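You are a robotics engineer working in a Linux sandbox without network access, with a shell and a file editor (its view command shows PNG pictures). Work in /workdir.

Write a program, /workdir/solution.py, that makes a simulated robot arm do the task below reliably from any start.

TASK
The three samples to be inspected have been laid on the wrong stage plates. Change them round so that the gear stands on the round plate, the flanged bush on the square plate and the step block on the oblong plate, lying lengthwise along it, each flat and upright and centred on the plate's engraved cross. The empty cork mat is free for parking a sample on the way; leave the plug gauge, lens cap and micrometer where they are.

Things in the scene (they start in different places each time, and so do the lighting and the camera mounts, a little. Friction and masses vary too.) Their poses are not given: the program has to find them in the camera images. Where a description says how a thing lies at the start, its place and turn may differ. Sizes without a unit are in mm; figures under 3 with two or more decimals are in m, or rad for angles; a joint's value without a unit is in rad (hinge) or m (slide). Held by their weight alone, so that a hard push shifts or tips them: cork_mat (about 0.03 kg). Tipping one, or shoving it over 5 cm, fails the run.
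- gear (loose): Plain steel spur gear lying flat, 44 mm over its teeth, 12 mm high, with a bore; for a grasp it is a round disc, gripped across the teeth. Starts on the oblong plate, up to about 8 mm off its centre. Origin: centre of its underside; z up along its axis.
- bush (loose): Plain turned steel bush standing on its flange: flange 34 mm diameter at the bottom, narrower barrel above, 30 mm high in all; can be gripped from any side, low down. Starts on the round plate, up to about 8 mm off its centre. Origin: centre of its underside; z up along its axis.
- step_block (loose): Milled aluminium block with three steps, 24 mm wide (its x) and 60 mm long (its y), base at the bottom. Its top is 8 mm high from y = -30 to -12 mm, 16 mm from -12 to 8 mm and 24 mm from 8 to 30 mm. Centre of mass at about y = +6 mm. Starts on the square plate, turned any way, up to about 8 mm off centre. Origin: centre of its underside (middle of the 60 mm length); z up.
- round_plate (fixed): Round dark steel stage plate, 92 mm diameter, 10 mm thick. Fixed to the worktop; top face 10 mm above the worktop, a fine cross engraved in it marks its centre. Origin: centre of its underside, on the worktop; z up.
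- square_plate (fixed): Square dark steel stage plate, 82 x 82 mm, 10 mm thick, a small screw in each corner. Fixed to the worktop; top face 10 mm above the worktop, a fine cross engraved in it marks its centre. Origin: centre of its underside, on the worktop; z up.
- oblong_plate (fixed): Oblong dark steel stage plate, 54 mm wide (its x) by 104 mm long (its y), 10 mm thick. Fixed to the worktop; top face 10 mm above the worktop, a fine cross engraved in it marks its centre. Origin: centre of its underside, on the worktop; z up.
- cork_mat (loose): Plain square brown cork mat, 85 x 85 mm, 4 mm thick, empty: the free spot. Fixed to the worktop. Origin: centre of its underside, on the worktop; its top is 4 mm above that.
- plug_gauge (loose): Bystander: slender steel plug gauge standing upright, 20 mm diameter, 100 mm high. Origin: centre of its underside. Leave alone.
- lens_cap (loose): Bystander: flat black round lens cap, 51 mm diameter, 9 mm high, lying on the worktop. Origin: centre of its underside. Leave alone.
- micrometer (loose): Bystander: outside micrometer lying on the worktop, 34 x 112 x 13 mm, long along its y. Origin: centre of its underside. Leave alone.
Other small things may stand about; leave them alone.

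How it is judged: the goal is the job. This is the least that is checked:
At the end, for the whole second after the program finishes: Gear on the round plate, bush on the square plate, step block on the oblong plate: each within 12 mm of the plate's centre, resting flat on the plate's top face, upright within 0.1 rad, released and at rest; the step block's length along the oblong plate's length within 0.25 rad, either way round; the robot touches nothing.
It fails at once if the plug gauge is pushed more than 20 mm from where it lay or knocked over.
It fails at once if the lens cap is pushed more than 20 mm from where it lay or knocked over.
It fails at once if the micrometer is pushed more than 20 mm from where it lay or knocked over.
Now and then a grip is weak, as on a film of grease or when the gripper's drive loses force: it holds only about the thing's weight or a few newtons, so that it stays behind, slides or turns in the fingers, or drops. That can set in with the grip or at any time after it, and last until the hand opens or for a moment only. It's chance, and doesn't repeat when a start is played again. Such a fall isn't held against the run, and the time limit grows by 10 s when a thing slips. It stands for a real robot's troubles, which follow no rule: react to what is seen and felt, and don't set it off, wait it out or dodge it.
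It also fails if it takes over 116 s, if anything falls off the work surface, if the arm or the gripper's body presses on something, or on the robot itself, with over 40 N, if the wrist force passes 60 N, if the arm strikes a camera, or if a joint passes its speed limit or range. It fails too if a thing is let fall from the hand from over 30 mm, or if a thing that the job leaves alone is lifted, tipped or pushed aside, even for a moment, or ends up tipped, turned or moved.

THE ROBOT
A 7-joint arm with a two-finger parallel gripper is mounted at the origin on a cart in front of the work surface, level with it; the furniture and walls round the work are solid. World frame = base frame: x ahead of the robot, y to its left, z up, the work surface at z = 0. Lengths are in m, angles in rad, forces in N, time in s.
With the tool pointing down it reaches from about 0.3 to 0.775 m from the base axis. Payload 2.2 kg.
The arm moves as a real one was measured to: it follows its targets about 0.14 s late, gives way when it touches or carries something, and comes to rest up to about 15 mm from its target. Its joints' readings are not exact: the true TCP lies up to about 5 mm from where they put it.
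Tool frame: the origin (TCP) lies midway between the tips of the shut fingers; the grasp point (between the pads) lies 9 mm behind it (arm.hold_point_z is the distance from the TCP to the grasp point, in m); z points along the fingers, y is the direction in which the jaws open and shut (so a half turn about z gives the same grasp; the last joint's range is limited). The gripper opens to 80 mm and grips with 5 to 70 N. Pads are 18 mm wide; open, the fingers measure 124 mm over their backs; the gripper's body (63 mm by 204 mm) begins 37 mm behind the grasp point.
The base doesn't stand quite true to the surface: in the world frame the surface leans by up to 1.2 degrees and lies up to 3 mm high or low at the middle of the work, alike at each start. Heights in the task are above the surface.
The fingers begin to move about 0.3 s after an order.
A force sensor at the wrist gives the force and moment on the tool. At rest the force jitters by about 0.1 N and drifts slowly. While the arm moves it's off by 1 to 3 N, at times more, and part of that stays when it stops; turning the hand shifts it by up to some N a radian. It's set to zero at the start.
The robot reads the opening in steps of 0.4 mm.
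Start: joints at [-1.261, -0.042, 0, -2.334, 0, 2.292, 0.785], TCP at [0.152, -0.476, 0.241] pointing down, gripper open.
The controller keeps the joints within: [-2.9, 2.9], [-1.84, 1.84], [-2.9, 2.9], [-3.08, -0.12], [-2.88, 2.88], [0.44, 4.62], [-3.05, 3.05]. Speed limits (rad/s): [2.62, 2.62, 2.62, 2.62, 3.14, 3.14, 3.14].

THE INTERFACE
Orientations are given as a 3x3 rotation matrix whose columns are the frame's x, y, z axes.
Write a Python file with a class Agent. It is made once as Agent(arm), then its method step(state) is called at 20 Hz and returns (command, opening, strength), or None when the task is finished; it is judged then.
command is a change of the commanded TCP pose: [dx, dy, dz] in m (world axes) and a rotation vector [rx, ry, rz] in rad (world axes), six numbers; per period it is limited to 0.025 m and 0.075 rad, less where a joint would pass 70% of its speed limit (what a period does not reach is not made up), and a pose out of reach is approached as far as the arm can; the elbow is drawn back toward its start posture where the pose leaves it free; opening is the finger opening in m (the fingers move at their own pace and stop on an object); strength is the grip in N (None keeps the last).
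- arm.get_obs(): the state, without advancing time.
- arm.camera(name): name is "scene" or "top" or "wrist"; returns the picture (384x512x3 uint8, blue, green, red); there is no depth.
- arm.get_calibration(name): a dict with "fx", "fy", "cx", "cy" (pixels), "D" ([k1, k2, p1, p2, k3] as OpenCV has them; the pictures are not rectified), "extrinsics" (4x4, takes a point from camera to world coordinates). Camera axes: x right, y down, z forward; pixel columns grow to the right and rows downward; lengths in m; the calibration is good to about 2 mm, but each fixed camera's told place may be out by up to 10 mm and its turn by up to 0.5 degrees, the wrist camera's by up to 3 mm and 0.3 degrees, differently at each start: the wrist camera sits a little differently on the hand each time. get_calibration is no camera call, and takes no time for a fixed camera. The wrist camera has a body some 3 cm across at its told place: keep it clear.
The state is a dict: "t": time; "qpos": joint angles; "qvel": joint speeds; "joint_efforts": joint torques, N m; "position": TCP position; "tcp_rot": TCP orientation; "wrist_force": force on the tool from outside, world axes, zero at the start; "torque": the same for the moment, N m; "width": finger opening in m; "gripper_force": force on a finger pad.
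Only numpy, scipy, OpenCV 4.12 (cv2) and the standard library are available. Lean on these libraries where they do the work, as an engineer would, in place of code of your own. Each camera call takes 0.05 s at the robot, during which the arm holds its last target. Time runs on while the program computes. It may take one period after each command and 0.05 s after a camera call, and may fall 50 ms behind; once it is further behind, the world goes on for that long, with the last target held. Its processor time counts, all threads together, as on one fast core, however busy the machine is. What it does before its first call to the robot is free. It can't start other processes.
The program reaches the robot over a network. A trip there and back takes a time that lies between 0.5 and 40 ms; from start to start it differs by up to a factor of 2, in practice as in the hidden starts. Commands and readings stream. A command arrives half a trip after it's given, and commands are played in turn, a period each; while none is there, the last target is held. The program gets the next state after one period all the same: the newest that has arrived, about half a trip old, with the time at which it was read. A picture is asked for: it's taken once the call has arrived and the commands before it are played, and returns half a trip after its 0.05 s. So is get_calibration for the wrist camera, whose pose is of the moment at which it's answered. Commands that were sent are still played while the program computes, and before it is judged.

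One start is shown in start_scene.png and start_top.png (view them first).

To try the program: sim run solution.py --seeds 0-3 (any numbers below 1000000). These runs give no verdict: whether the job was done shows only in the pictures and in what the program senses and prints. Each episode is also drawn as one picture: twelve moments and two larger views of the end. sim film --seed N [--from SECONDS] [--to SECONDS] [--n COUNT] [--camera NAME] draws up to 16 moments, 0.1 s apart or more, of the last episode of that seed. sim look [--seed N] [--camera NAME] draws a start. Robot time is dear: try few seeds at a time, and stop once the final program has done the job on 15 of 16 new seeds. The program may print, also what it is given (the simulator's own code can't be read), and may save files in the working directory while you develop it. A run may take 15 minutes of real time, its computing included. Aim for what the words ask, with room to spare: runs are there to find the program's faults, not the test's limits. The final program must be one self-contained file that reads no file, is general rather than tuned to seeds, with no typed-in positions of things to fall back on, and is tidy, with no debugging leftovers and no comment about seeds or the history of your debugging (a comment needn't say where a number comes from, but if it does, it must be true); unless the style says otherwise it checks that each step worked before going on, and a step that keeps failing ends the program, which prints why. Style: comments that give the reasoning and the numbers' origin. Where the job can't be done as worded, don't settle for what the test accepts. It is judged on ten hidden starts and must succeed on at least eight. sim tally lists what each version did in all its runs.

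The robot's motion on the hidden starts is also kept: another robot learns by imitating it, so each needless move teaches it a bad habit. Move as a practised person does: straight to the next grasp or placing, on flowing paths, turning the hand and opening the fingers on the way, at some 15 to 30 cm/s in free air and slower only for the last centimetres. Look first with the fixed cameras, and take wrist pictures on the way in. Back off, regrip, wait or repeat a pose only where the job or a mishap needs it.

View /workdir/start_scene.png

View /workdir/start_top.png

```bash
cd /workdir; ls -la; sim --help; sim run --help; sim look --help; sim film --help; nproc; python3 -V
```

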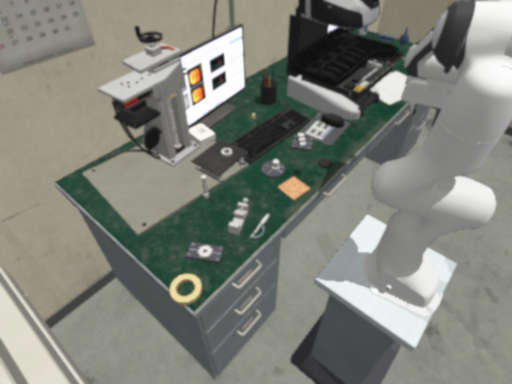

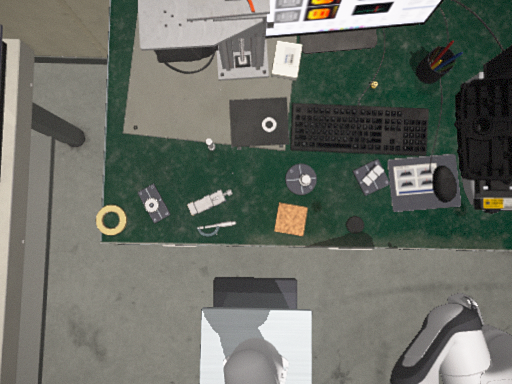

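```text
total 600
drwxr-xr-x  3 agent agent   4096 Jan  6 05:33 .
drwxr-xr-x 23 root  root    4096 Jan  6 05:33 ..
drwxr-xr-x  2 agent agent   4096 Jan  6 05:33 pics
-rw-r--r--  1 agent agent 264820 Jan  1  1970 start_scene.png
-rw-r--r--  1 agent agent 334795 Jan  1  1970 start_top.png
usage: sim [-h] {run,look,film,tally} ...

positional arguments:
  {run,look,film,tally}

options:
  -h, --help            show this help message and exit
usage: sim run [-h] [--seeds SEEDS] [--film] program

positional arguments:
  program

options:
  -h, --help     show this help message and exit
  --seeds SEEDS
  --film
usage: sim look [-h] [--seed SEED] [--camera CAMERA]

options:
  -h, --help       show this help message and exit
  --seed SEED
  --camera CAMERA
usage: sim film [-h] [--seed SEED] [--from START] [--to STOP] [--n N]
                [--camera CAMERA]

options:
  -h, --help       show this help message and exit
  --seed SEED
  --from START
  --to STOP
  --n N
  --camera CAMERA
4
Python 3.13.15
```

```bash
cd /workdir; for s in 0 1 2 3 4 5; do sim look --seed $s --camera top; done; sim look --seed 0 --camera wrist;sim look --seed 0; ls pics; python3 -c "import cv2,scipy,matplotlib"
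```

```text
picture: /workdir/pics/look_1.png
picture: /workdir/pics/look_2.png
picture: /workdir/pics/look_3.png
picture: /workdir/pics/look_4.png
picture: /workdir/pics/look_5.png
picture: /workdir/pics/look_6.png
picture: /workdir/pics/look_7.png
picture: /workdir/pics/look_8.png
look_1.png
look_2.png
look_3.png
look_4.png
look_5.png
look_6.png
look_7.png
look_8.png
Traceback (most recent call last):
  File "<string>", line 1, in <module>
    import cv2,scipy,matplotlib
ModuleNotFoundError: No module named 'matplotlib'
```

```bash
cd /workdir; python3 -c "
import cv2,numpy as np
I=[cv2.imread(f'pics/look_{i}.png') for i in range(1,9)]
print([i.shape for i in I])
cv2.imwrite('m.png',np.vstack([np.hstack(I[0:3]),np.hstack(I[3:6])]))
"
```

View /workdir/m.png

View /workdir/pics/look_7.png

View /workdir/pics/look_8.png

```text
[(384, 512, 3), (384, 512, 3), (384, 512, 3), (384, 512, 3), (384, 512, 3), (384, 512, 3), (384, 512, 3), (384, 512, 3)]
```

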